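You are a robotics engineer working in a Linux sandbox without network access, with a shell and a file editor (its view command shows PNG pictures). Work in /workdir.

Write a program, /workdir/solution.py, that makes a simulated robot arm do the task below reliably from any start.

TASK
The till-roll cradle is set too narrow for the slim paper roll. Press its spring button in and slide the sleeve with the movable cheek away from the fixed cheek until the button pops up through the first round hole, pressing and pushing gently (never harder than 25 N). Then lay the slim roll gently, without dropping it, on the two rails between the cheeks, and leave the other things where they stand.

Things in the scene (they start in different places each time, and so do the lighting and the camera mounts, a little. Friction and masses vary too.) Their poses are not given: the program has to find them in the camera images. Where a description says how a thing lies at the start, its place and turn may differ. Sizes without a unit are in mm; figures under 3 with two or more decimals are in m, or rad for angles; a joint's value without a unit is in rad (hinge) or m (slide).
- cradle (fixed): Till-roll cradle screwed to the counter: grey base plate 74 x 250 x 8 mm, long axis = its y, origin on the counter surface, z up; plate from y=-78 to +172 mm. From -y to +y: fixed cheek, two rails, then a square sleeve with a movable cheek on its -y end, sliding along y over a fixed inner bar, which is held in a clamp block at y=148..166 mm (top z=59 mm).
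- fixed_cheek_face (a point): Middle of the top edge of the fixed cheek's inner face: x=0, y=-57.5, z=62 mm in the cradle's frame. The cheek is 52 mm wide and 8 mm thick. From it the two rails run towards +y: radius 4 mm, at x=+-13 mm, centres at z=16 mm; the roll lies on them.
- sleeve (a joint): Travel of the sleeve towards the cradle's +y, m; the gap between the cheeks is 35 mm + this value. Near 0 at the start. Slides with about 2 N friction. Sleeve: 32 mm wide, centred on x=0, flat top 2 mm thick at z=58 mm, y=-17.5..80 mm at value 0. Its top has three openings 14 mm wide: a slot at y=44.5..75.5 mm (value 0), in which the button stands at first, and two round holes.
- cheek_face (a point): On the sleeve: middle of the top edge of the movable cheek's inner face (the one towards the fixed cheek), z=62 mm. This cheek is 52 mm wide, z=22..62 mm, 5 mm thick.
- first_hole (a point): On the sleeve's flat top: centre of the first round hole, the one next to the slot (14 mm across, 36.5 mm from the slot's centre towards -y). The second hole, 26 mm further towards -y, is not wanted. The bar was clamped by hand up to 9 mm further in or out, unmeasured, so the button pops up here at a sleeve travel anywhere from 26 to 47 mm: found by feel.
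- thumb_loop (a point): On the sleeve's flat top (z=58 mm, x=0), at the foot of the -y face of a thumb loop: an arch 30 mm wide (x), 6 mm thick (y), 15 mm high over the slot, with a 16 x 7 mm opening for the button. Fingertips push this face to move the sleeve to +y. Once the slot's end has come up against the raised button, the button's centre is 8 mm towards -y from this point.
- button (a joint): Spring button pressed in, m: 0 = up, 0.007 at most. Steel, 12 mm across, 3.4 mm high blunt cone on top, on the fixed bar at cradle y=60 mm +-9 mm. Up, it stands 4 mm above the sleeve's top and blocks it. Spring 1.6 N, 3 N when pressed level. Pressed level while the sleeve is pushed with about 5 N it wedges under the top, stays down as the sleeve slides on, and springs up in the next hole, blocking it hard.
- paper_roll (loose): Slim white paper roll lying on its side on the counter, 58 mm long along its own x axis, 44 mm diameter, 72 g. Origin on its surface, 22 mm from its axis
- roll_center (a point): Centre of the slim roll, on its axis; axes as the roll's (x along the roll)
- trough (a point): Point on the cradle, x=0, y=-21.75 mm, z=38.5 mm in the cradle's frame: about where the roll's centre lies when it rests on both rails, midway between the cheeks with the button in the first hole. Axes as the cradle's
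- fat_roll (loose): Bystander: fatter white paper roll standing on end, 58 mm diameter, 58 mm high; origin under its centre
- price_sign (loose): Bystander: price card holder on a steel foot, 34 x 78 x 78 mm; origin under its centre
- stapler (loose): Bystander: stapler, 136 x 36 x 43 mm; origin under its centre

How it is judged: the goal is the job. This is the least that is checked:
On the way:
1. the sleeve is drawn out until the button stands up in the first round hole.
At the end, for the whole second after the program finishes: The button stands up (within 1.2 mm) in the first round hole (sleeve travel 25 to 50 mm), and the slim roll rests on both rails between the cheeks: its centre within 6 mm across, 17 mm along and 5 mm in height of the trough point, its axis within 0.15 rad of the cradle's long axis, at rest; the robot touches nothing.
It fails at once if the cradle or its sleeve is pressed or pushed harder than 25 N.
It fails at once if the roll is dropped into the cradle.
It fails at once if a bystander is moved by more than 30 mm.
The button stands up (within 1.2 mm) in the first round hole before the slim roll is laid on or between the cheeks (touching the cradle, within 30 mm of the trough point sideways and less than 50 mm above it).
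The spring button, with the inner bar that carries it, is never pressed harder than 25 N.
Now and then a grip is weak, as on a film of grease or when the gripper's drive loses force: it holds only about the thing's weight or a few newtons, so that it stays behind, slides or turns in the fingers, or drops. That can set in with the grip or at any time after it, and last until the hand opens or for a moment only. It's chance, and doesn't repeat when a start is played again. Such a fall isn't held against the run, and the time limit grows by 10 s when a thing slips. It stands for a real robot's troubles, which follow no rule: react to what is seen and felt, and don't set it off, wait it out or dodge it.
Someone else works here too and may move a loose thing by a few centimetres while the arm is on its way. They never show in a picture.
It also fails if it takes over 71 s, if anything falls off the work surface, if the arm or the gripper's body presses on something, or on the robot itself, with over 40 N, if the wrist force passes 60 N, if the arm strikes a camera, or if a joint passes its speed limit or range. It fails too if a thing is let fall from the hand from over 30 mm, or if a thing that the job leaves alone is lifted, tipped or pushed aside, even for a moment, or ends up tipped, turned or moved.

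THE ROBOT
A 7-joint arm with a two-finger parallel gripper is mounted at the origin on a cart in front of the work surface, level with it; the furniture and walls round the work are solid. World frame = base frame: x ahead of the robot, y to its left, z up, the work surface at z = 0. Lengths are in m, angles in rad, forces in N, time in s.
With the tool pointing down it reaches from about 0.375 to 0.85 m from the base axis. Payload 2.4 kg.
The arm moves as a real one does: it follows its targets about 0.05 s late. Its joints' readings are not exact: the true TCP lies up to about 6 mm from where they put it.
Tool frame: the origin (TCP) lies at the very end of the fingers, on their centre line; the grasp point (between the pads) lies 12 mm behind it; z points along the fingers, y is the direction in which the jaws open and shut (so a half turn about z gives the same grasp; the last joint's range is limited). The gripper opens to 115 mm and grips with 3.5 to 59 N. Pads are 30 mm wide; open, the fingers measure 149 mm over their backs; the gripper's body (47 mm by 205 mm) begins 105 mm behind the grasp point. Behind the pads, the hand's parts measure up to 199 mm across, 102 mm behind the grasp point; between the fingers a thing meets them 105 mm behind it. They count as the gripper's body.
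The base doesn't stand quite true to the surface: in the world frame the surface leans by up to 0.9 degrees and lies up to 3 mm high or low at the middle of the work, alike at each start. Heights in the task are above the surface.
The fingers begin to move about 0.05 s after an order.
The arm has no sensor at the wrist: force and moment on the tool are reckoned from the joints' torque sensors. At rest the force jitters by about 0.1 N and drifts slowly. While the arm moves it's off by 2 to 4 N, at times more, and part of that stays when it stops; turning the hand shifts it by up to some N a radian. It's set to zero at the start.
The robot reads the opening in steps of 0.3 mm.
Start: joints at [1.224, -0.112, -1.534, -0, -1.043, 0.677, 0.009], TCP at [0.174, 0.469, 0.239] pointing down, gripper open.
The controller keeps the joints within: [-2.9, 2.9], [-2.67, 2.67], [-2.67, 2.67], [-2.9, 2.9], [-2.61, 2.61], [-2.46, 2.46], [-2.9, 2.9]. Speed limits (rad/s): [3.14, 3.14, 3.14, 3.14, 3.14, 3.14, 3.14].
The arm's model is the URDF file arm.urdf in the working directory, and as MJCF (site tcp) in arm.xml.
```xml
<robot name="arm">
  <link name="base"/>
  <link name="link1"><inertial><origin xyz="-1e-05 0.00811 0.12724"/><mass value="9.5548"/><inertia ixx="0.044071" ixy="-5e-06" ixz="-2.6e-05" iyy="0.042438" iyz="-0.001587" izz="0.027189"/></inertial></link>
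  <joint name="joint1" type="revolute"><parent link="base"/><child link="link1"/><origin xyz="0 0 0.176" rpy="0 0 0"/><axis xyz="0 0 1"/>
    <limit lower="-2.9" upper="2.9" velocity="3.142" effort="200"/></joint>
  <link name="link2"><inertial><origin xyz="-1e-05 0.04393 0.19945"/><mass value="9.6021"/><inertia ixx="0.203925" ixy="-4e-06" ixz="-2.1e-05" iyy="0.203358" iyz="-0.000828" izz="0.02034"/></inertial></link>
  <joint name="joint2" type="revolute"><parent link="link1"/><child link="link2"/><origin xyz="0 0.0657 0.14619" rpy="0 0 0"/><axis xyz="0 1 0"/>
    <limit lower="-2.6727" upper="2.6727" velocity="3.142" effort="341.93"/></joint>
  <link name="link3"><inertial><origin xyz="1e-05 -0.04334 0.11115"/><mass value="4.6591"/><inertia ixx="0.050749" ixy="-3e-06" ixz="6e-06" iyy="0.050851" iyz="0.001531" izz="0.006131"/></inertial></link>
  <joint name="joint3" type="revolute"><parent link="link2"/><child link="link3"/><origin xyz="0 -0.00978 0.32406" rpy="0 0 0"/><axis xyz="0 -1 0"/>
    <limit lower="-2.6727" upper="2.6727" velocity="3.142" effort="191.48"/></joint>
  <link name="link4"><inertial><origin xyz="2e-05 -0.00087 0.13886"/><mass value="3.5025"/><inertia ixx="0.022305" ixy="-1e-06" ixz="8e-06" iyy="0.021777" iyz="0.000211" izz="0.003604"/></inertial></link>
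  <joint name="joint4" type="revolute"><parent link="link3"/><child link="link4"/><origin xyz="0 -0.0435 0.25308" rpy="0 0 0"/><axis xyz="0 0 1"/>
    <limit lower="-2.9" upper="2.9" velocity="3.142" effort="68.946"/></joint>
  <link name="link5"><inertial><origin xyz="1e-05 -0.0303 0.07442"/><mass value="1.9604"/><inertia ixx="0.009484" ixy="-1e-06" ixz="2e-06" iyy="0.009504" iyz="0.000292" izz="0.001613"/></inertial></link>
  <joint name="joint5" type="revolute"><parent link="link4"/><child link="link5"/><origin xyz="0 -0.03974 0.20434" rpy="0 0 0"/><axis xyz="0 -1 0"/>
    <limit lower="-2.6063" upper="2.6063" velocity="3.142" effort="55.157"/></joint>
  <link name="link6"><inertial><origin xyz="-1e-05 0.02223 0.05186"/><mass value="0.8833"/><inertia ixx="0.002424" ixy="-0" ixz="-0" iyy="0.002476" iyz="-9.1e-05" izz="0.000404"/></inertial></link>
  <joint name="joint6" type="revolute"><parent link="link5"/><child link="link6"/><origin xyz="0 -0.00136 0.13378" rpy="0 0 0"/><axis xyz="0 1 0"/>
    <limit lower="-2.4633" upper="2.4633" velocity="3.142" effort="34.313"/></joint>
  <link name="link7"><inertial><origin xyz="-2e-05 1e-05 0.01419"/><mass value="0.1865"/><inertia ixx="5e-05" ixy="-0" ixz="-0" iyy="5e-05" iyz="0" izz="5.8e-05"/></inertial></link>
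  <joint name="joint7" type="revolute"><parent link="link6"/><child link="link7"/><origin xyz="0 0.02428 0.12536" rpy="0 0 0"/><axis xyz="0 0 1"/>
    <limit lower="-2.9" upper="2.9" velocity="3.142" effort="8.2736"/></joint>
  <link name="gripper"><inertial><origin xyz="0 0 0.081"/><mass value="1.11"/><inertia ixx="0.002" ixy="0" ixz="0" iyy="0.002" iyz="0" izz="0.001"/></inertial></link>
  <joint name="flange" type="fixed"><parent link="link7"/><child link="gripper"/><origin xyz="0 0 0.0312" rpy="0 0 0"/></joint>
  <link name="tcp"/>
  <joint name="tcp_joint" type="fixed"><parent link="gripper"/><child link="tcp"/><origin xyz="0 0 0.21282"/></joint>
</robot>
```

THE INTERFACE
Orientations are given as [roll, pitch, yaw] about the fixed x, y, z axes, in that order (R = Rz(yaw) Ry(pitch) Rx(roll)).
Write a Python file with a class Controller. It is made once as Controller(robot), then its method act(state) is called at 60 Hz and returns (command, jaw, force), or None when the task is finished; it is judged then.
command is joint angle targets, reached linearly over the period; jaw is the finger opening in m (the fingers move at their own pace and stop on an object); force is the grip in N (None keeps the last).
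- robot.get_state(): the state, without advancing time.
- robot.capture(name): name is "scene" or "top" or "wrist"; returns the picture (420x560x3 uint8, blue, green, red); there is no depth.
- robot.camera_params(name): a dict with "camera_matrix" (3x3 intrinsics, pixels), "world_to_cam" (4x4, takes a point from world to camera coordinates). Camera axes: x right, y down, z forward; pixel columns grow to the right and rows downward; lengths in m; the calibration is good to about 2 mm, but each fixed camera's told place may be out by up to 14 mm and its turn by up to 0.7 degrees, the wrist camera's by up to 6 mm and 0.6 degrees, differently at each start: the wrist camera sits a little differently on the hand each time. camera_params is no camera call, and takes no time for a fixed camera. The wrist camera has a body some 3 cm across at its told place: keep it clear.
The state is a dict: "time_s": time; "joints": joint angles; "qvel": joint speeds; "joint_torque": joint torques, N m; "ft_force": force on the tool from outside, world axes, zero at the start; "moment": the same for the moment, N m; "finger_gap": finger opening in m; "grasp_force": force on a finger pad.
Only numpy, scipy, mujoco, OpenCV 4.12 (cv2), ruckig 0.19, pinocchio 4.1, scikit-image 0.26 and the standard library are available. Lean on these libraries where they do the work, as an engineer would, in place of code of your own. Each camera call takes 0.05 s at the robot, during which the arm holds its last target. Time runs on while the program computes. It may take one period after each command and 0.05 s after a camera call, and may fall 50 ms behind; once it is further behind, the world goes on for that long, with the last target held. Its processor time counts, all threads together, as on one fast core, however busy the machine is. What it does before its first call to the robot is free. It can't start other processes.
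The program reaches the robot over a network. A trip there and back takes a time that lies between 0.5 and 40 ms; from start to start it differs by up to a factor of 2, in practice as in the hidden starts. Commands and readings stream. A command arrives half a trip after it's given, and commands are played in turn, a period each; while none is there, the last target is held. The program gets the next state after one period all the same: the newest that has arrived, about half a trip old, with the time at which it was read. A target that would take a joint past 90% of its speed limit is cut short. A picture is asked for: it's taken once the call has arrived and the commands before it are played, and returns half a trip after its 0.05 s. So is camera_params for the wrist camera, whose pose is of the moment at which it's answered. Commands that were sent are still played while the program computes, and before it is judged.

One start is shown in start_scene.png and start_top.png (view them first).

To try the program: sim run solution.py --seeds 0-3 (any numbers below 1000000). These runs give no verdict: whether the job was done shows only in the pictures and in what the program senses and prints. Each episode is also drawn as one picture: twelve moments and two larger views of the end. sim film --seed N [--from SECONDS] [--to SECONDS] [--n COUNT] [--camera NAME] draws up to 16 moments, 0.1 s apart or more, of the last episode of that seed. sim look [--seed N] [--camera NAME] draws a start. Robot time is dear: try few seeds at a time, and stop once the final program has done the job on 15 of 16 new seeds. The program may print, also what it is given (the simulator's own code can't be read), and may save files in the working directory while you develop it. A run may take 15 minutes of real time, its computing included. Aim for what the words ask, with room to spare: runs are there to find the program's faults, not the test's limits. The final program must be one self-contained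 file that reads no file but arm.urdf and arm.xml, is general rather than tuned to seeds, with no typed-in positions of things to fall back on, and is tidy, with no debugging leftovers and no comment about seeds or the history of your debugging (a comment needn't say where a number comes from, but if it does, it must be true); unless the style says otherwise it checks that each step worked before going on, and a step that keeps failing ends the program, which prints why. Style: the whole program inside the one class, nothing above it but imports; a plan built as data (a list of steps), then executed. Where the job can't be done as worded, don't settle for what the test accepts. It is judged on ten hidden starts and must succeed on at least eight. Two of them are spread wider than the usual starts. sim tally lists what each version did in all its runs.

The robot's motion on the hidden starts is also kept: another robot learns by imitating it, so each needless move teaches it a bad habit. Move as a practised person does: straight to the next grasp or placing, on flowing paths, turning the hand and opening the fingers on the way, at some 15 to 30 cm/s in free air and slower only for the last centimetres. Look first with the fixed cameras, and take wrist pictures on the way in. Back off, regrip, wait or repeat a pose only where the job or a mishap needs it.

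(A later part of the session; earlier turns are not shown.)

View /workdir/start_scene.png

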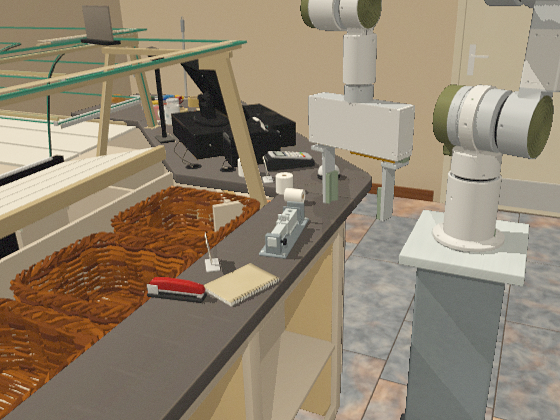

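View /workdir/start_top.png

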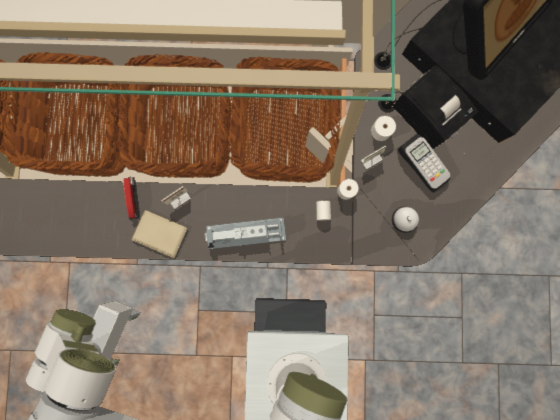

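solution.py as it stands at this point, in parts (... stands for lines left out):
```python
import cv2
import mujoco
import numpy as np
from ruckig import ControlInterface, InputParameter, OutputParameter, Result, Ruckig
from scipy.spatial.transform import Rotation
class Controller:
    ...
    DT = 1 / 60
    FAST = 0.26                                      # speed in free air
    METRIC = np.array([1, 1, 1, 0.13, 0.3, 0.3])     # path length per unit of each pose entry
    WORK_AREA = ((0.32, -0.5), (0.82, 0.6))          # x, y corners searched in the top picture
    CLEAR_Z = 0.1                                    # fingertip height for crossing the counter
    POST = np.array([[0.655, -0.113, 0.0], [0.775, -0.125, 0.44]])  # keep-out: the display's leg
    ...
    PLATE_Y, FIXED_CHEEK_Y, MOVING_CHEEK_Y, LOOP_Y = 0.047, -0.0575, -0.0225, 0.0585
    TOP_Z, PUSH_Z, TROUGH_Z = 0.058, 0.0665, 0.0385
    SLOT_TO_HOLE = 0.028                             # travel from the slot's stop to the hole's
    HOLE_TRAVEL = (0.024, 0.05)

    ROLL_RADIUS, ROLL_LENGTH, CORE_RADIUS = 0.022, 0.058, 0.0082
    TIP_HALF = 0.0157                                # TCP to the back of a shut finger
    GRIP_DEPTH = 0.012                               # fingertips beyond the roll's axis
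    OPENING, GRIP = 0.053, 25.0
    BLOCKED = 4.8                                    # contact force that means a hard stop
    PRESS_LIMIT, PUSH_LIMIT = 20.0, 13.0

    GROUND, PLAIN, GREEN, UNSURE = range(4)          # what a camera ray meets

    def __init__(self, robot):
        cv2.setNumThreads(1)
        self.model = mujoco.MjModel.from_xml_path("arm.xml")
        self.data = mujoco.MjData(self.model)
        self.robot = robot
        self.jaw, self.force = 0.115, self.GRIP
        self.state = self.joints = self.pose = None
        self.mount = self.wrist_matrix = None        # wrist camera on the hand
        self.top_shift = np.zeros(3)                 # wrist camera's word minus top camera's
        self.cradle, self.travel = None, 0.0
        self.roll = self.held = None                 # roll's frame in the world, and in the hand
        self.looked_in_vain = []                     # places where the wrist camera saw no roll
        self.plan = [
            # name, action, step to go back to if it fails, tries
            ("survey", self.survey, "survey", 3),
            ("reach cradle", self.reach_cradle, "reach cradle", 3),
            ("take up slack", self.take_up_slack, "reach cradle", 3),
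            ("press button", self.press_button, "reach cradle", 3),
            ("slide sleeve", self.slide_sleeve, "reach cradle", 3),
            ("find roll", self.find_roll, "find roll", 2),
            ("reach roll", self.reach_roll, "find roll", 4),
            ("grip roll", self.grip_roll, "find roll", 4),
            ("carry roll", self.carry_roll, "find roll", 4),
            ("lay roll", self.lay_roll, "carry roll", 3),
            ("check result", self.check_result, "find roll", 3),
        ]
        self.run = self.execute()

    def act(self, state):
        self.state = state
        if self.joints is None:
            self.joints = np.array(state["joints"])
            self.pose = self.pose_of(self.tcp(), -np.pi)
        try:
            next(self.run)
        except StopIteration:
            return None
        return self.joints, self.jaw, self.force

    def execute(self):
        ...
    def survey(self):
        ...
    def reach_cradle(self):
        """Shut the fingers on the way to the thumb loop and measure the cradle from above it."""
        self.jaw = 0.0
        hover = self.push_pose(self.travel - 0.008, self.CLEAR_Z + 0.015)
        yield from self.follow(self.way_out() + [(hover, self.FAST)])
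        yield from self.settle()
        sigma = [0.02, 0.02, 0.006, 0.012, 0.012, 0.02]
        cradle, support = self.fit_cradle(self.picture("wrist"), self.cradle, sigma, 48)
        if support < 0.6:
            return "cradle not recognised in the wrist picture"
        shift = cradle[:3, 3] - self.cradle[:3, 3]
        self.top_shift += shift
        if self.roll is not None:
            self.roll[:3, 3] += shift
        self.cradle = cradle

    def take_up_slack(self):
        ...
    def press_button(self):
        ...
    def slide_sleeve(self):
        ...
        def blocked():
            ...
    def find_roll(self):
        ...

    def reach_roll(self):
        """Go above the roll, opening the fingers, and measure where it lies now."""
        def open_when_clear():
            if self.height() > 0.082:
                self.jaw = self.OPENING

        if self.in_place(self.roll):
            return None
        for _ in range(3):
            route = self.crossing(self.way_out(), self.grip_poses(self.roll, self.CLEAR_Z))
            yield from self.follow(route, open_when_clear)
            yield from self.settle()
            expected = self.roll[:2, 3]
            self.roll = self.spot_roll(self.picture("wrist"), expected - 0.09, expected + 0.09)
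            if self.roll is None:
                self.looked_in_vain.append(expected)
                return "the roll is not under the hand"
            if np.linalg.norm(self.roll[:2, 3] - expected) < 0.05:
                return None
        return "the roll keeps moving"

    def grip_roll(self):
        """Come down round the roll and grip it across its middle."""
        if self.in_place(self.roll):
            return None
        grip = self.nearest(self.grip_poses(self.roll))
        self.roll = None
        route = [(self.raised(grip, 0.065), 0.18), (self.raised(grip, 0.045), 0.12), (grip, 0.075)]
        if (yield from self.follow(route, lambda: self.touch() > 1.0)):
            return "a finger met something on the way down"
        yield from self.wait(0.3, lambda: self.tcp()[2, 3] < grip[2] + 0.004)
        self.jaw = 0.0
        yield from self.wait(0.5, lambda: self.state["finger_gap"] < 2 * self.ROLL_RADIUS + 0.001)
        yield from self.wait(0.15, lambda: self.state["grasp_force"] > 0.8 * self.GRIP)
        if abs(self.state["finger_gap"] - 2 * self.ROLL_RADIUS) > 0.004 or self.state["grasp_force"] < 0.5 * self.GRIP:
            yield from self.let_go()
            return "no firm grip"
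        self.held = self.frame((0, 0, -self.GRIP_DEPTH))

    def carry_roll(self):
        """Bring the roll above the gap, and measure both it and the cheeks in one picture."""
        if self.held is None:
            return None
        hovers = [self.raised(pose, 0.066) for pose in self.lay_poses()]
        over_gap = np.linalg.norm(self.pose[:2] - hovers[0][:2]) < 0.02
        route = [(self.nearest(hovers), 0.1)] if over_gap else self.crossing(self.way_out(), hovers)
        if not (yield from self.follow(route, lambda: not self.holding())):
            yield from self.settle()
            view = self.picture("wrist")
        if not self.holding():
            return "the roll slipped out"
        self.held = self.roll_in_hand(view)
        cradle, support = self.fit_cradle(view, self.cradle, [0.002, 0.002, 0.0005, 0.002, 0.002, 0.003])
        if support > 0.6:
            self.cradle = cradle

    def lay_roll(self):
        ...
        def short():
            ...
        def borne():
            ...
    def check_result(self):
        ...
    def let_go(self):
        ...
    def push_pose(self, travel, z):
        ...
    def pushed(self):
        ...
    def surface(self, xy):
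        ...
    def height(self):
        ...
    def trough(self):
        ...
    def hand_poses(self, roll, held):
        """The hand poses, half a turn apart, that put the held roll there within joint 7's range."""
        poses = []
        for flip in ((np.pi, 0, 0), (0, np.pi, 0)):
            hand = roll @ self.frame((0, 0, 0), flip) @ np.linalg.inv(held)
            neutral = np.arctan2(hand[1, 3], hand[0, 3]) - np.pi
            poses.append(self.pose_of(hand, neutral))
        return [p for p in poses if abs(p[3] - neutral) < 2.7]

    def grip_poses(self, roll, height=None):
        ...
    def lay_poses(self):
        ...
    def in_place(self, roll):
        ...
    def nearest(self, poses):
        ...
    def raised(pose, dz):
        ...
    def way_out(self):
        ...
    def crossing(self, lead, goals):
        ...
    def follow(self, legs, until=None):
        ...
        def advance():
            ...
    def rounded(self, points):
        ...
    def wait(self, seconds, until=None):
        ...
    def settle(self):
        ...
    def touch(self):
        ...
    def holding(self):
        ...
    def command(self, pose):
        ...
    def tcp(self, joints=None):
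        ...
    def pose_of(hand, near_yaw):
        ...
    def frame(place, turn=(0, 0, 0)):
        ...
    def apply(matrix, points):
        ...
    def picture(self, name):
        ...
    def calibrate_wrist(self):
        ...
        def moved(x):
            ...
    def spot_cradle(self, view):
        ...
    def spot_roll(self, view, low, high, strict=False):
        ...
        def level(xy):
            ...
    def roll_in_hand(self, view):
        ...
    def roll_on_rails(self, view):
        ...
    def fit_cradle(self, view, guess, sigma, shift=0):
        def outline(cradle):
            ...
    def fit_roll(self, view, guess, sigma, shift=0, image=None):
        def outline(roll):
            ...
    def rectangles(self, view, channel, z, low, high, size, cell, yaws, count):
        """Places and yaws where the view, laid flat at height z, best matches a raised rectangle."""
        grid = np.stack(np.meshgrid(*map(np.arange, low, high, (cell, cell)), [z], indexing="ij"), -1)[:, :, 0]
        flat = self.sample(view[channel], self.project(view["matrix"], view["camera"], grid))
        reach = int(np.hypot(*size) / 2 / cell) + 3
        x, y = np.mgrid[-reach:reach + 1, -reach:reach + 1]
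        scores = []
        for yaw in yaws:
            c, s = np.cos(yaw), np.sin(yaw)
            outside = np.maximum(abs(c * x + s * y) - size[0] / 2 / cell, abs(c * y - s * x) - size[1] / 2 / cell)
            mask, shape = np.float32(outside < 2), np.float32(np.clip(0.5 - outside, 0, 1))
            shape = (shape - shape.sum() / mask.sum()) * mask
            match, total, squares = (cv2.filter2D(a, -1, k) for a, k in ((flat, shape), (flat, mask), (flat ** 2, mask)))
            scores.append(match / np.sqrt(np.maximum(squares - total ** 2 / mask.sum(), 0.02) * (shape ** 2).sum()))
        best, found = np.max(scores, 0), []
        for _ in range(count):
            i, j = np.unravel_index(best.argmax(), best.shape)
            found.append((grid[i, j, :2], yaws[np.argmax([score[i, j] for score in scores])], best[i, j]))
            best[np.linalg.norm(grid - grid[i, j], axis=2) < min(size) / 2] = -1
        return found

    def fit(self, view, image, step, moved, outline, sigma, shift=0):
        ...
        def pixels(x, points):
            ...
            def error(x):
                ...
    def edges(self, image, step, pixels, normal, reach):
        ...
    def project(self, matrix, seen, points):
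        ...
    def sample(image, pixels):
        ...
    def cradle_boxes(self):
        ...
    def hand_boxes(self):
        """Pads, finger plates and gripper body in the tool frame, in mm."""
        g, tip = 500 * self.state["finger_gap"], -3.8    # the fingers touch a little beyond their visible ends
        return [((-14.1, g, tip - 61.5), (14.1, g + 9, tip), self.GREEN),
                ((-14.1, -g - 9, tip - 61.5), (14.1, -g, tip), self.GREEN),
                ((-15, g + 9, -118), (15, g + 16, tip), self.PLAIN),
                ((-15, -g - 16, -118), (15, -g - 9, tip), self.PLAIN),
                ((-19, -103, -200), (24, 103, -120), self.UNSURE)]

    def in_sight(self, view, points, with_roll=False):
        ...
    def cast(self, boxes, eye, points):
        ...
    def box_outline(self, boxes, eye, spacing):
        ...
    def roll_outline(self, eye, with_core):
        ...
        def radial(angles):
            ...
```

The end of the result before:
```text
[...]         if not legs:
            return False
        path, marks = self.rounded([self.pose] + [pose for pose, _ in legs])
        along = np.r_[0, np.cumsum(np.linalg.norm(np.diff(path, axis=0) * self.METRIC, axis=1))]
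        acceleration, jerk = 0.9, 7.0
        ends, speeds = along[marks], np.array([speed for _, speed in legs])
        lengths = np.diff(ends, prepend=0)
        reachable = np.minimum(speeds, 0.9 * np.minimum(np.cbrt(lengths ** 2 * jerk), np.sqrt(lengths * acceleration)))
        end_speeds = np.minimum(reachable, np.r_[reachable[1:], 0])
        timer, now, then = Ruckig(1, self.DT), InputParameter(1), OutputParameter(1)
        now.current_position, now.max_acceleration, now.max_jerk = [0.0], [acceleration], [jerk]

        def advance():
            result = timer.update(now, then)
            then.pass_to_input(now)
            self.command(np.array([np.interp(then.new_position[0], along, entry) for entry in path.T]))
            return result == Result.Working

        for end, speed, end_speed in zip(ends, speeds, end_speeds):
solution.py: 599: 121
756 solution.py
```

```bash
cd /workdir; python3 - <<'E'
s=open('solution.py').read()
def rep(a,b):
    global s
    assert s.count(a)==1,(a,s.count(a)); s=s.replace(a,b)
rep('''        if not (yield from self.follow(route, lambda: not self.holding())):
            yield from self.settle()
            view = self.picture("wrist")
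        if not self.holding():
            return "the roll slipped out"
''','''        if (yield from self.follow(route, lambda: not self.holding())):
            return "the roll slipped out on the way"
        yield from self.settle()
        view = self.picture("wrist")
        if not self.holding():
            return "the roll slipped out above the gap"
''')
rep("self.cradle, sigma, 48)","self.cradle, sigma, 56)")
rep("self.jaw, self.force = 0.115, self.GRIP","self.jaw = 0.115")
rep("self.jaw, self.force\n","self.jaw, self.GRIP\n")
rep('''        poses = []
        for flip in ((np.pi, 0, 0), (0, np.pi, 0)):
            hand = roll @ self.frame((0, 0, 0), flip) @ np.linalg.inv(held)
            neutral = np.arctan2(hand[1, 3], hand[0, 3]) - np.pi
            poses.append(self.pose_of(hand, neutral))
''','''        neutral = np.arctan2(roll[1, 3], roll[0, 3]) - np.pi
        poses = [self.pose_of(roll @ self.frame((0, 0, 0), flip) @ np.linalg.inv(held), neutral)
                 for flip in ((np.pi, 0, 0), (0, np.pi, 0))]
''')
rep("    # the fingers touch a little beyond their visible ends","    # this tip offset makes seen heights agree with felt ones")
rep("# wrist camera's word minus top camera's","# corrects top-camera places to the wrist camera's")
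rep("    PRESS_LIMIT, PUSH_LIMIT = 20.0, 13.0","    PRESS_LIMIT, PUSH_LIMIT = 20.0, 13.0             # forces at which sliding is broken off")
rep('''            match, total, squares = (cv2.filter2D(a, -1, k) for a, k in ((flat, shape), (flat, mask), (flat ** 2, mask)))
            scores.append(match / np.sqrt(np.maximum(squares - total ** 2 / mask.sum(), 0.02) * (shape ** 2).sum()))
''','''            spread = cv2.filter2D(flat ** 2, -1, mask) - cv2.filter2D(flat, -1, mask) ** 2 / mask.sum()
            scores.append(cv2.filter2D(flat, -1, shape) / np.sqrt(np.maximum(spread, 0.02) * (shape ** 2).sum()))
''')
rep('''        if self.in_place(self.roll):
            return None
        for _''','''        if self.in_place(self.roll):                 # a slip may have left it on the rails
            return None
        for _''')
rep("best matches a raised rectangle","best matches a bright rectangle")
open('solution.py','w').write(s)
E
sed -n 400,640p solution.py; sim run solution.py --seeds 1000-1007
```

```text
            now.target_position, now.target_velocity, now.max_velocity = [end], [end_speed], [speed]
            moving = now.current_position[0] < end
            while moving:
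                if until is not None and until():
                    now.control_interface, now.target_velocity = ControlInterface.Velocity, [0.0]
                    now.max_acceleration, now.max_jerk = [1.5], [30.0]
                    while now.current_velocity[0] > 0.08 and advance():
                        yield
                    return True
                moving = advance()
                yield
        return False

    def rounded(self, points):
        """Polyline with parabolic corners, and the index at which each leg ends."""
        path, marks = [points[0]], []
        u = np.linspace(0, 1, 21)[:, None]
        for a, b, c in zip(points, points[1:], points[2:]):
            before, after = (np.linalg.norm((p - b) * self.METRIC) + 1e-9 for p in (a, c))
            cut_in = min(0.5 * before, 0.04 + max(0.0, 0.5 * min(before, after) - 0.05))
            cut_out = min(0.5 * after, 2 * cut_in)
            cut_in = min(cut_in, 2 * cut_out)
            enter, leave = b + (a - b) * cut_in / before, b + (c - b) * cut_out / after
            marks.append(len(path) + 10)
            path.extend((1 - u) ** 2 * enter + 2 * u * (1 - u) * b + u ** 2 * leave)
        return np.array(path + [points[-1]]), marks + [len(path)]

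    def wait(self, seconds, until=None):
        for _ in range(round(seconds / self.DT)):
            if until is not None and until():
                return
            yield

    def settle(self):
        """Let the lagging arm come to rest for a picture."""
        yield from self.wait(0.08)
        yield from self.wait(0.3, lambda: np.abs(self.state["qvel"]).max() < 0.04)

    def touch(self):
        """Contact force on both fingers together; the pad reading is their mean."""
        return 2 * self.state["grasp_force"]

    def holding(self):
        """True while the roll parts the fingers, even if only at their tips."""
        gap = self.state["finger_gap"]
        return gap > 2 * self.ROLL_RADIUS - 0.003 or (gap > self.ROLL_RADIUS and self.touch() > 0.2)

    def command(self, pose):
        """Joint targets for a hand pose, by damped least squares from the last targets."""
        turn = Rotation.from_rotvec((*pose[4:], 0)) * Rotation.from_euler("xz", (np.pi, pose[3]))
        joints, jacobian = self.joints.copy(), np.zeros((6, 7))
        for _ in range(3):
            hand = self.tcp(joints)
            mujoco.mj_comPos(self.model, self.data)
            mujoco.mj_jacSite(self.model, self.data, jacobian[:3], jacobian[3:], 0)
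            error = np.r_[pose[:3] - hand[:3, 3], cv2.Rodrigues(turn.as_matrix() @ hand[:3, :3].T)[0][:, 0]]
            joints += jacobian.T @ np.linalg.solve(jacobian @ jacobian.T + 1e-5 * np.eye(6), error)
        self.pose, self.joints = pose, joints

    def tcp(self, joints=None):
        """Tool frame for the given joints, or for the measured ones."""
        self.data.qpos[:] = self.state["joints"] if joints is None else joints
        mujoco.mj_kinematics(self.model, self.data)
        hand = self.frame(self.data.site_xpos[0])
        hand[:3, :3] = self.data.site_xmat[0].reshape(3, 3)
        return hand

    @staticmethod
    def pose_of(hand, near_yaw):
        tilt = Rotation.align_vectors(-hand[:3, 2], (0, 0, 1))[0]
        x_axis = tilt.inv().apply(hand[:3, 0])
        yaw = near_yaw + (np.arctan2(x_axis[1], x_axis[0]) - near_yaw + np.pi) % (2 * np.pi) - np.pi
        return np.r_[hand[:3, 3], yaw, tilt.as_rotvec()[:2]]

    @staticmethod
    def frame(place, turn=(0, 0, 0)):
        matrix = np.eye(4)
        matrix[:3, :3], matrix[:3, 3] = cv2.Rodrigues(np.array(turn, float))[0], place
        return matrix

    @staticmethod
    def apply(matrix, points):
        return points @ matrix[:3, :3].T + matrix[:3, 3]

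    # ---------------------------------------------------------------- finding things in pictures

    def picture(self, name):
        """A view: log colour, its brightness, its hue (green over red, which shadows leave alone)."""
        before = self.state["joints"]
        image = self.robot.capture(name)
        self.state = self.robot.get_state()
        hand = self.tcp(np.mean([before, self.state["joints"]], 0))
        log = cv2.GaussianBlur(cv2.log(image.astype(np.float32) + 8), (0, 0), 0.7)
        view = {"log": log, "light": log[..., 0].copy(), "hue": log[..., 1] - log[..., 2],
                "wrist": name == "wrist", "hand": hand}
        if view["wrist"] and self.mount is not None:
            return dict(view, matrix=self.wrist_matrix, camera=np.linalg.inv(hand @ self.mount))
        told = self.robot.camera_params(name)
        return dict(view, matrix=told["camera_matrix"], camera=told["world_to_cam"])

    def calibrate_wrist(self):
        """Fit the wrist camera's place on the hand to the outline of the two green pads."""
        view, hand = self.picture("wrist"), self.tcp()
        outline = self.box_outline(self.hand_boxes(), np.linalg.inv(view["camera"] @ hand)[:3, 3], 0.002)
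        camera = np.linalg.inv(view["camera"])

        def moved(x):
            return camera @ self.frame(x[:3], x[3:]) @ view["camera"] @ hand

        seen, support = self.fit(view, view["hue"], 0.06, moved, lambda _: outline, [0.004] * 3 + [0.006] * 3, 20)
        if support > 0.6:
            self.mount, self.wrist_matrix = np.linalg.inv(seen) @ camera, view["matrix"]
        return support > 0.6

    def spot_cradle(self, view):
        yaws = np.arange(-0.9, 0.91, 0.12)
        (place, yaw, match), = self.rectangles(view, "hue", 0.01, *self.WORK_AREA, (0.074, 0.25), 0.007, yaws, 1)
        if match < 0.6:
            return None
        guess = self.frame((*place, 0), (0, 0, yaw)) @ self.frame((0, -self.PLATE_Y, 0))
        return self.fit_cradle(view, guess, [0.01, 0.01, 1e-4, 1e-4, 1e-4, 0.1])[0]

    def spot_roll(self, view, low, high, strict=False):
        """The whitest patch whose outline is that of the slim roll lying on the counter.

        A strict search takes no doubtful match, for when the arm may be hiding the roll.
        """
        shift = np.zeros(3) if view["wrist"] else self.top_shift

        def level(xy):
            return self.surface(xy) + self.ROLL_RADIUS - shift[2]

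        size, yaws = (self.ROLL_LENGTH, 2 * self.ROLL_RADIUS), np.arange(12) * np.pi / 12
        crest = np.stack(np.meshgrid(np.linspace(-0.022, 0.022, 15), [-0.008, 0, 0.008], [0.021]), -1)[:, :, 0]
        middle, best, best_score = np.add(low, high) / 2, None, 0.0
        for place, yaw, match in self.rectangles(view, "light", level(middle), low, high, size, 0.004, yaws, 3):
            roll, support = self.fit_roll(view, self.frame((*place, level(place)), (0, 0, yaw)),
                                          [0.015, 0.015, 0.002, 1e-4, 1e-4, 0.3], 16 * view["wrist"])
            paper = self.sample(view["light"], self.project(view["matrix"], view["camera"] @ roll, crest))
            roll[:3, 3] += shift
            score = match + 0.5 * (support + np.percentile(paper, 10))
            score -= 0.2 * sum(np.linalg.norm(roll[:2, 3] - xy) < 0.02 for xy in self.looked_in_vain)
            doubtful = match < 0.81 or paper.std(1).mean() > 0.1
            if support > (0.75 if view["wrist"] else 0.65) and score > best_score and not (strict and doubtful):
                best, best_score = roll, score
            if view["wrist"] and support > 0.9:
                return roll
        return best

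    def roll_in_hand(self, view):
        """The roll's frame in the hand, where it may have slid over the pads or turned between them."""
        best, best_support = self.held, 0.45
        for slid, turned in ((0, 0), (0.01, 0), (0.02, 0), *((0.005, a) for a in (0.25, -0.25, 0.5, -0.5))):
            guess = view["hand"] @ self.held @ self.frame((0, 0, slid), (0, turned, 0))
            roll, support = self.fit_roll(view, guess, [0.005, 5e-4, 0.005, 1e-4, 0.08, 0.005])
            if support > best_support:
                best, best_support = np.linalg.inv(view["hand"]) @ roll, support + 0.05
            if support > 0.65:
                break
        return best

    def roll_on_rails(self, view):
        """The roll's frame if it lies in the trough, where any change of colour counts as its edge."""
        colour = cv2.transform(view["log"], np.array([[0, 0, 1], [0, 4, -4], [4, 0, -4]]))
        roll, support = self.fit_roll(view, self.trough(), [0.003, 0.0015, 0.001, 1e-4, 0.02, 0.02], image=colour)
        return roll if support > 0.62 and self.in_place(roll) else None

    def fit_cradle(self, view, guess, sigma, shift=0):
        def outline(cradle):
            seen = view["camera"] @ cradle
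            points, inward = self.box_outline(self.cradle_boxes(), np.linalg.inv(seen)[:3, 3], 0.003)
            keep = self.in_sight(view, self.apply(seen, points), self.held is not None)
            return points[keep], inward[keep]

        return self.fit(view, view["hue"], 0.05, lambda x: guess @ self.frame(x[:3], x[3:]), outline, sigma, shift)

    def fit_roll(self, view, guess, sigma, shift=0, image=None):
        def outline(roll):
            seen = view["camera"] @ roll
            points, inward = self.roll_outline(np.linalg.inv(seen)[:3, 3], view["wrist"])
            keep = self.in_sight(view, self.apply(seen, points))
            return points[keep], inward[keep]

        image = view["light"] if image is None else image
        return self.fit(view, image, 0.25, lambda x: guess @ self.frame(x[:3], x[3:]), outline, sigma, shift)

    def rectangles(self, view, channel, z, low, high, size, cell, yaws, count):
        """Places and yaws where the view, laid flat at height z, best matches a bright rectangle."""
        grid = np.stack(np.meshgrid(*map(np.arange, low, high, (cell, cell)), [z], indexing="ij"), -1)[:, :, 0]
        flat = self.sample(view[channel], self.project(view["matrix"], view["camera"], grid))
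        reach = int(np.hypot(*size) / 2 / cell) + 3
        x, y = np.mgrid[-reach:reach + 1, -reach:reach + 1]
        scores = []
        for yaw in yaws:
            c, s = np.cos(yaw), np.sin(yaw)
            outside = np.maximum(abs(c * x + s * y) - size[0] / 2 / cell, abs(c * y - s * x) - size[1] / 2 / cell)
            mask, shape = np.float32(outside < 2), np.float32(np.clip(0.5 - outside, 0, 1))
            shape = (shape - shape.sum() / mask.sum()) * mask
            spread = cv2.filter2D(flat ** 2, -1, mask) - cv2.filter2D(flat, -1, mask) ** 2 / mask.sum()
            scores.append(cv2.filter2D(flat, -1, shape) / np.sqrt(np.maximum(spread, 0.02) * (shape ** 2).sum()))
        best, found = np.max(scores, 0), []
        for _ in range(count):
            i, j = np.unravel_index(best.argmax(), best.shape)
            found.append((grid[i, j, :2], yaws[np.argmax([score[i, j] for score in scores])], best[i, j]))
            best[np.linalg.norm(grid - grid[i, j], axis=2) < min(size) / 2] = -1
        return found

    def fit(self, view, image, step, moved, outline, sigma, shift=0):
        """Move a model's outline onto the edges where the image rises inwards by about `step`.

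        moved(x) is the model's frame for the six offsets x, whose spread is sigma; outline(frame)
        gives its edge points and their inward directions; shift is how many pixels off it may start.
        Returns the frame and the share of the outline that lies on edges.
        """
        x, sigma = np.zeros(6), np.array(sigma)

        def pixels(x, points):
            return self.project(view["matrix"], view["camera"] @ moved(x), points)

        for reach in (8, 6, 4, 2):
            points, inward = outline(moved(x))
            if len(points) < 20:
                return moved(x), 0.0
            at = pixels(x, points)
            normal = pixels(x, points + 1e-4 * inward) - at
            normal /= np.linalg.norm(normal, axis=1, keepdims=True)
            if shift:
                steps = np.arange(-shift, shift + 1, 2.0)
                moves = np.stack(np.meshgrid(steps, steps), -1).reshape(-1, 1, 2)
                inner, outer = (self.sample(image, (at + d * normal)[::2] + moves) for d in (3, -3))
                at, shift = at + moves[np.clip(inner - outer, -step, step).sum(1).argmax()], 0
            edge, strong = self.edges(image, step, at, normal, reach)

            def error(x):
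                return ((pixels(x, points) - edge) * normal).sum(1)

            miss, move = error(x), np.zeros(6)
            slope = np.stack([(error(x + 0.01 * d) - miss) / 0.01 for d in np.diag(sigma)], 1)
            for scale in reach * np.array([8, 1, 0.5, 0.25, 0.25, 0.25]):
                weighted = slope.T * (0.25 * strong / (1 + ((miss + slope @ move) / scale) ** 2) ** 2)
                move = -np.linalg.solve(weighted @ slope + np.eye(6), weighted @ miss + x / sigma)
seed 1000: ran (20.13 s, 0.15 s of it while the program computed)
  peaks (forces smoothed over 0.04 s; joint_speed as a share of its limit): {'wrist_N': 12.84, 'joint_speed': 0.49}; upsets: ['paper_roll was moved 30 mm at 9.9 s']
  printed:
    Done: sleeve at 32.9 mm, roll on the rails.
seed 1001: ran (19.05 s, 0.16 s of it while the program computed)
  peaks (forces smoothed over 0.04 s; joint_speed as a share of its limit): {'wrist_N': 8.78, 'joint_speed': 0.47}; upsets: ['paper_roll was moved 31 mm at 9.8 s']
  printed:
    Done: sleeve at 32.1 mm, roll on the rails.
seed 1002: ran (19.35 s, 0.15 s of it while the program computed)
  peaks (forces smoothed over 0.04 s; joint_speed as a share of its limit): {'wrist_N': 15.94, 'joint_speed': 0.21}
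  printed:
    Done: sleeve at 28.4 mm, roll on the rails.
seed 1003: ran (19.97 s, 0.16 s of it while the program computed)
  peaks (forces smoothed over 0.04 s; joint_speed as a share of its limit): {'wrist_N': 13.14, 'joint_speed': 0.26}; upsets: ['paper_roll was moved 34 mm at 10.1 s']
  printed:
    Done: sleeve at 35.5 mm, roll on the rails.
seed 1004: ran (19.97 s, 0.15 s of it while the program computed)
  peaks (forces smoothed over 0.04 s; joint_speed as a share of its limit): {'wrist_N': 13.82, 'joint_speed': 0.47}; upsets: ['paper_roll was moved 32 mm at 10.5 s']
  printed:
    Done: sleeve at 43.3 mm, roll on the rails.
seed 1005: ran (20.32 s, 0.18 s of it while the program computed)
  peaks (forces smoothed over 0.04 s; joint_speed as a share of its limit): {'wrist_N': 14.84, 'joint_speed': 0.21}
  printed:
    Done: sleeve at 45.5 mm, roll on the rails.
seed 1006: ran (18.68 s, 0.13 s of it while the program computed)
  peaks (forces smoothed over 0.04 s; joint_speed as a share of its limit): {'wrist_N': 15.09, 'joint_speed': 0.49}; upsets: ['paper_roll was moved 27 mm at 2.7 s']
  printed:
    Done: sleeve at 34.3 mm, roll on the rails.
seed 1007: ran (20.19 s, 0.15 s of it while the program computed)
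  peaks (forces smoothed over 0.04 s; joint_speed as a share of its limit): {'wrist_N': 13.9, 'joint_speed': 0.23}; upsets: ['paper_roll was moved 19 mm at 10.1 s']
  printed:
    Done: sleeve at 37.1 mm, roll on the rails.
seed 1000 drawn, picture: /workdir/pics/film_22_1000.png
seed 1001 drawn, picture: /workdir/pics/film_22_1001.png
seed 1002 drawn, picture: /workdir/pics/film_22_1002.png
seed 1003 drawn, picture: /workdir/pics/film_22_1003.png
seed 1004 drawn, picture: /workdir/pics/film_22_1004.png
seed 1005 drawn, picture: /workdir/pics/film_22_1005.png
seed 1006 drawn, picture: /workdir/pics/film_22_1006.png
seed 1007 drawn, picture: /workdir/pics/film_22_1007.png
8 run
```

```bash
cd /workdir; sim run solution.py --seeds 1008-1015 | grep -v drawn; python3 -c "
import cv2,numpy as np,glob
I=[]
for s in range(1000,1016):
    im=cv2.imread(glob.glob(f'pics/film_*_{s}.png')[0]); w=im[675:1125,170:400].copy(); cv2.putText(w,str(s),(5,20),0,.6,(0,255,255),2); I.append(cv2.convertScaleAbs(w,alpha=1.3))
cv2.imwrite('m.png',np.vstack([np.hstack(I[:8]),np.hstack(I[8:])]))
"
```

View /workdir/m.png

```text
seed 1008: ran (19.17 s, 0.17 s of it while the program computed)
  peaks (forces smoothed over 0.04 s; joint_speed as a share of its limit): {'wrist_N': 13.85, 'joint_speed': 0.5}; upsets: ['paper_roll was moved 19 mm at 3.3 s']
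  printed:
    Done: sleeve at 33.7 mm, roll on the rails.
seed 1009: ran (20.17 s, 0.16 s of it while the program computed)
  peaks (forces smoothed over 0.04 s; joint_speed as a share of its limit): {'wrist_N': 14.66, 'joint_speed': 0.38}; upsets: ['paper_roll was moved 32 mm at 2.9 s']
  printed:
    Done: sleeve at 46.2 mm, roll on the rails.
seed 1010: ran (20.17 s, 0.17 s of it while the program computed)
  peaks (forces smoothed over 0.04 s; joint_speed as a share of its limit): {'wrist_N': 13.49, 'joint_speed': 0.56}
  printed:
    Done: sleeve at 45.9 mm, roll on the rails.
seed 1011: ran (19.34 s, 0.13 s of it while the program computed)
  peaks (forces smoothed over 0.04 s; joint_speed as a share of its limit): {'wrist_N': 12.4, 'joint_speed': 0.25}; upsets: ['paper_roll was moved 32 mm at 3.3 s']
  printed:
    Done: sleeve at 37.9 mm, roll on the rails.
seed 1012: ran (19.93 s, 0.08 s of it while the program computed)
  peaks (forces smoothed over 0.04 s; joint_speed as a share of its limit): {'wrist_N': 14.48, 'joint_speed': 0.34}
  printed:
    Done: sleeve at 43.6 mm, roll on the rails.
seed 1013: ran (20.25 s, 0.15 s of it while the program computed)
  peaks (forces smoothed over 0.04 s; joint_speed as a share of its limit): {'wrist_N': 13.6, 'joint_speed': 0.29}; upsets: ['paper_roll was moved 30 mm at 10.3 s']
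  printed:
    Done: sleeve at 33.7 mm, roll on the rails.
seed 1014: ran (18.58 s, 0.15 s of it while the program computed)
  peaks (forces smoothed over 0.04 s; joint_speed as a share of its limit): {'wrist_N': 14.03, 'joint_speed': 0.45}
  printed:
    Done: sleeve at 36.3 mm, roll on the rails.
seed 1015: ran (19.91 s, 0.16 s of it while the program computed)
  peaks (forces smoothed over 0.04 s; joint_speed as a share of its limit): {'wrist_N': 8.96, 'joint_speed': 0.34}; upsets: ['paper_roll was moved 29 mm at 3.9 s']
  printed:
    Done: sleeve at 46.0 mm, roll on the rails.
8 run
```

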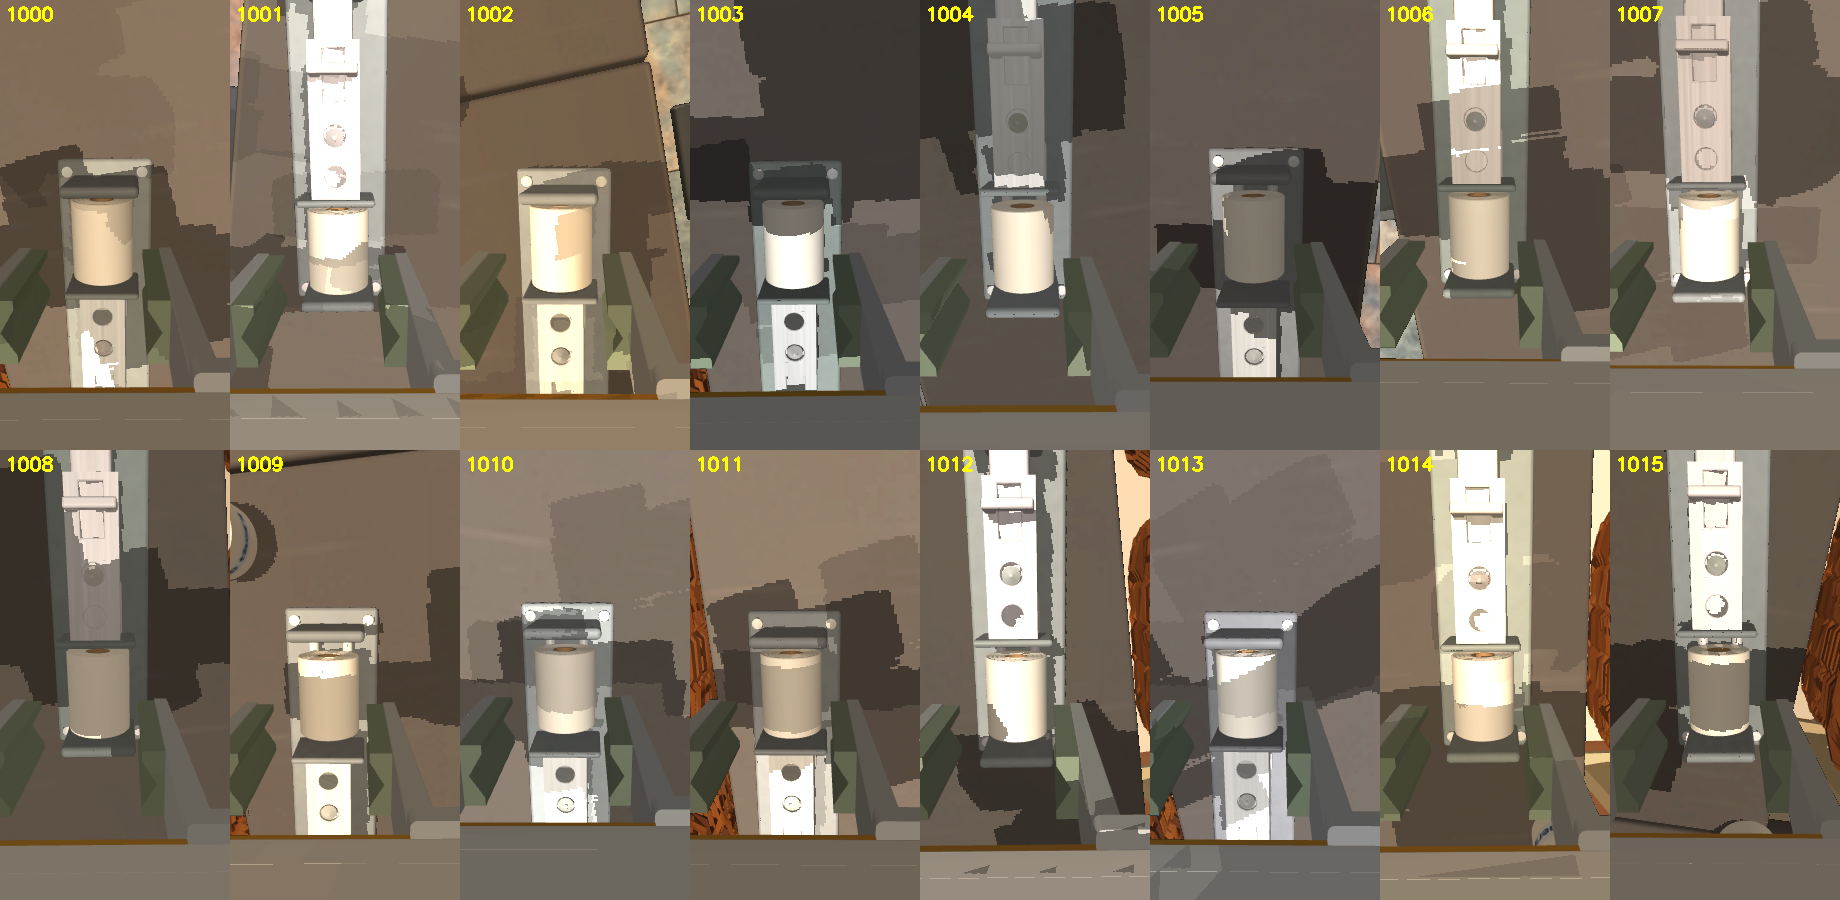

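```bash
cd /workdir; for s in $(seq 1000 1015); do f=$(sim look --seed $s --camera top | awk '{print $2}'); mv $f looks/f_$s.png; done; python3 -c "
import cv2,numpy as np,glob
I=[]
for s in range(1000,1016):
    e=cv2.resize(cv2.imread(glob.glob(f'pics/film_*_{s}.png')[0])[675:1125,600:1200],(560,420),interpolation=cv2.INTER_AREA); b=cv2.imread(f'looks/f_{s}.png')
    g=lambda x:(lambda y:np.clip(y/np.median(y[190:260,0:100])*80,0,255).astype(np.uint8))(cv2.cvtColor(x,cv2.COLOR_BGR2GRAY).astype(float))
    o=np.dstack([g(e),g(e),g(b)])[105:285,95:465]; o=cv2.resize(o,None,fx=1.25,fy=1.25); cv2.putText(o,str(s),(5,18),0,.5,(0,255,255),1); I.append(o)
cv2.imwrite('m.png',np.vstack([np.hstack(I[i:i+4]) for i in range(0,16,4)]))
"; sim tally; grep -n -i "seed\|dbg\|debug" solution.py
```

View /workdir/m.png

```text
version 1, dev/probe0.py: 1 runs, on seeds 0; peak wrist force 1 N, highest fall 0 mm, largest shift of a thing to be left alone 0 mm
version 2, dev/p1.py: 1 runs, on seeds 0; peak wrist force 8 N, highest fall 0 mm, largest shift of a thing to be left alone 0 mm
version 3, dev/p2.py: 1 runs, on seeds 0; peak wrist force 37 N, highest fall 0 mm, largest shift of a thing to be left alone 0 mm
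version 4, dev/dbg.py: 1 runs, on seeds 0; peak wrist force 13 N, highest fall 0 mm, largest shift of a thing to be left alone 0 mm
version 5, dev/dbg.py: 3 runs, on seeds 20-21,46; peak wrist force 60 N, highest fall 0 mm, largest shift of a thing to be left alone 0 mm
version 6, dev/dbg.py: 4 runs, on seeds 10,13,21,25; peak wrist force 15 N, highest fall 0 mm, largest shift of a thing to be left alone 0 mm
version 7, dev/dbg.py: 1 runs, on seeds 3; peak wrist force 13 N, highest fall 0 mm, largest shift of a thing to be left alone 0 mm
version 8, dev/dbg.py: 1 runs, on seeds 4; peak wrist force 14 N, highest fall 61 mm, largest shift of a thing to be left alone 0 mm
version 9, dev/dbg.py: 1 runs, on seeds 23; peak wrist force 15 N, highest fall 43 mm, largest shift of a thing to be left alone 0 mm
version 10, solution.py as it stands: 16 runs, on seeds 1000-1015; peak wrist force 16 N, highest fall 0 mm, largest shift of a thing to be left alone 0 mm
```

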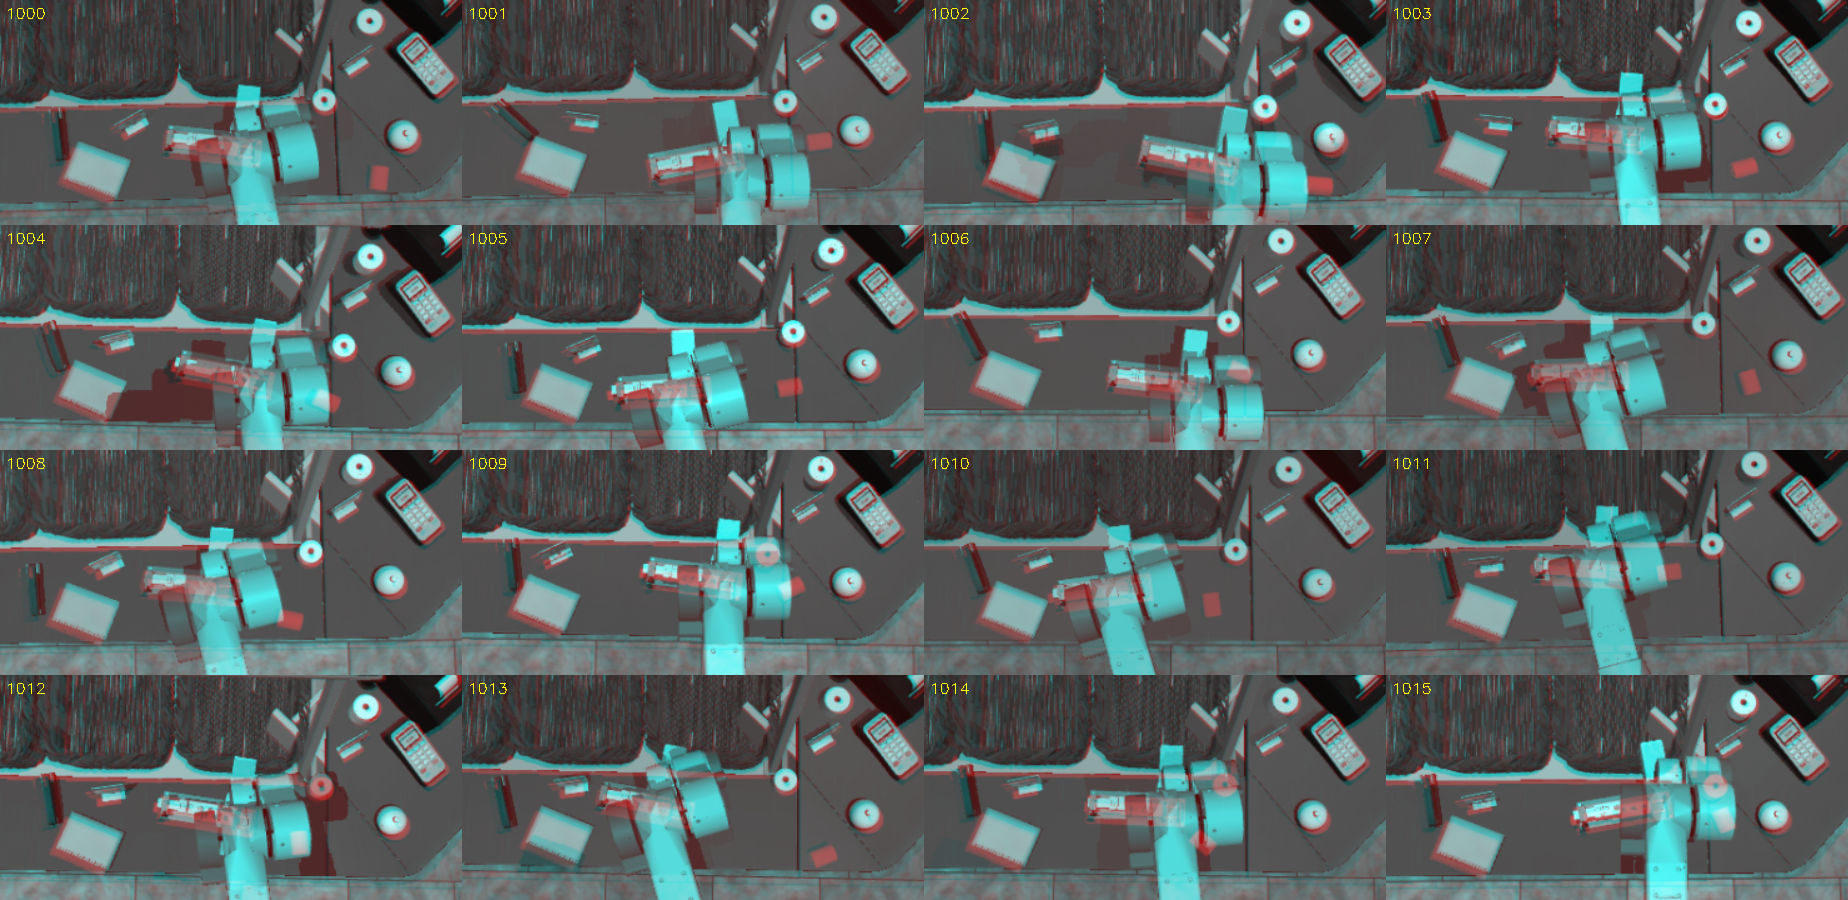

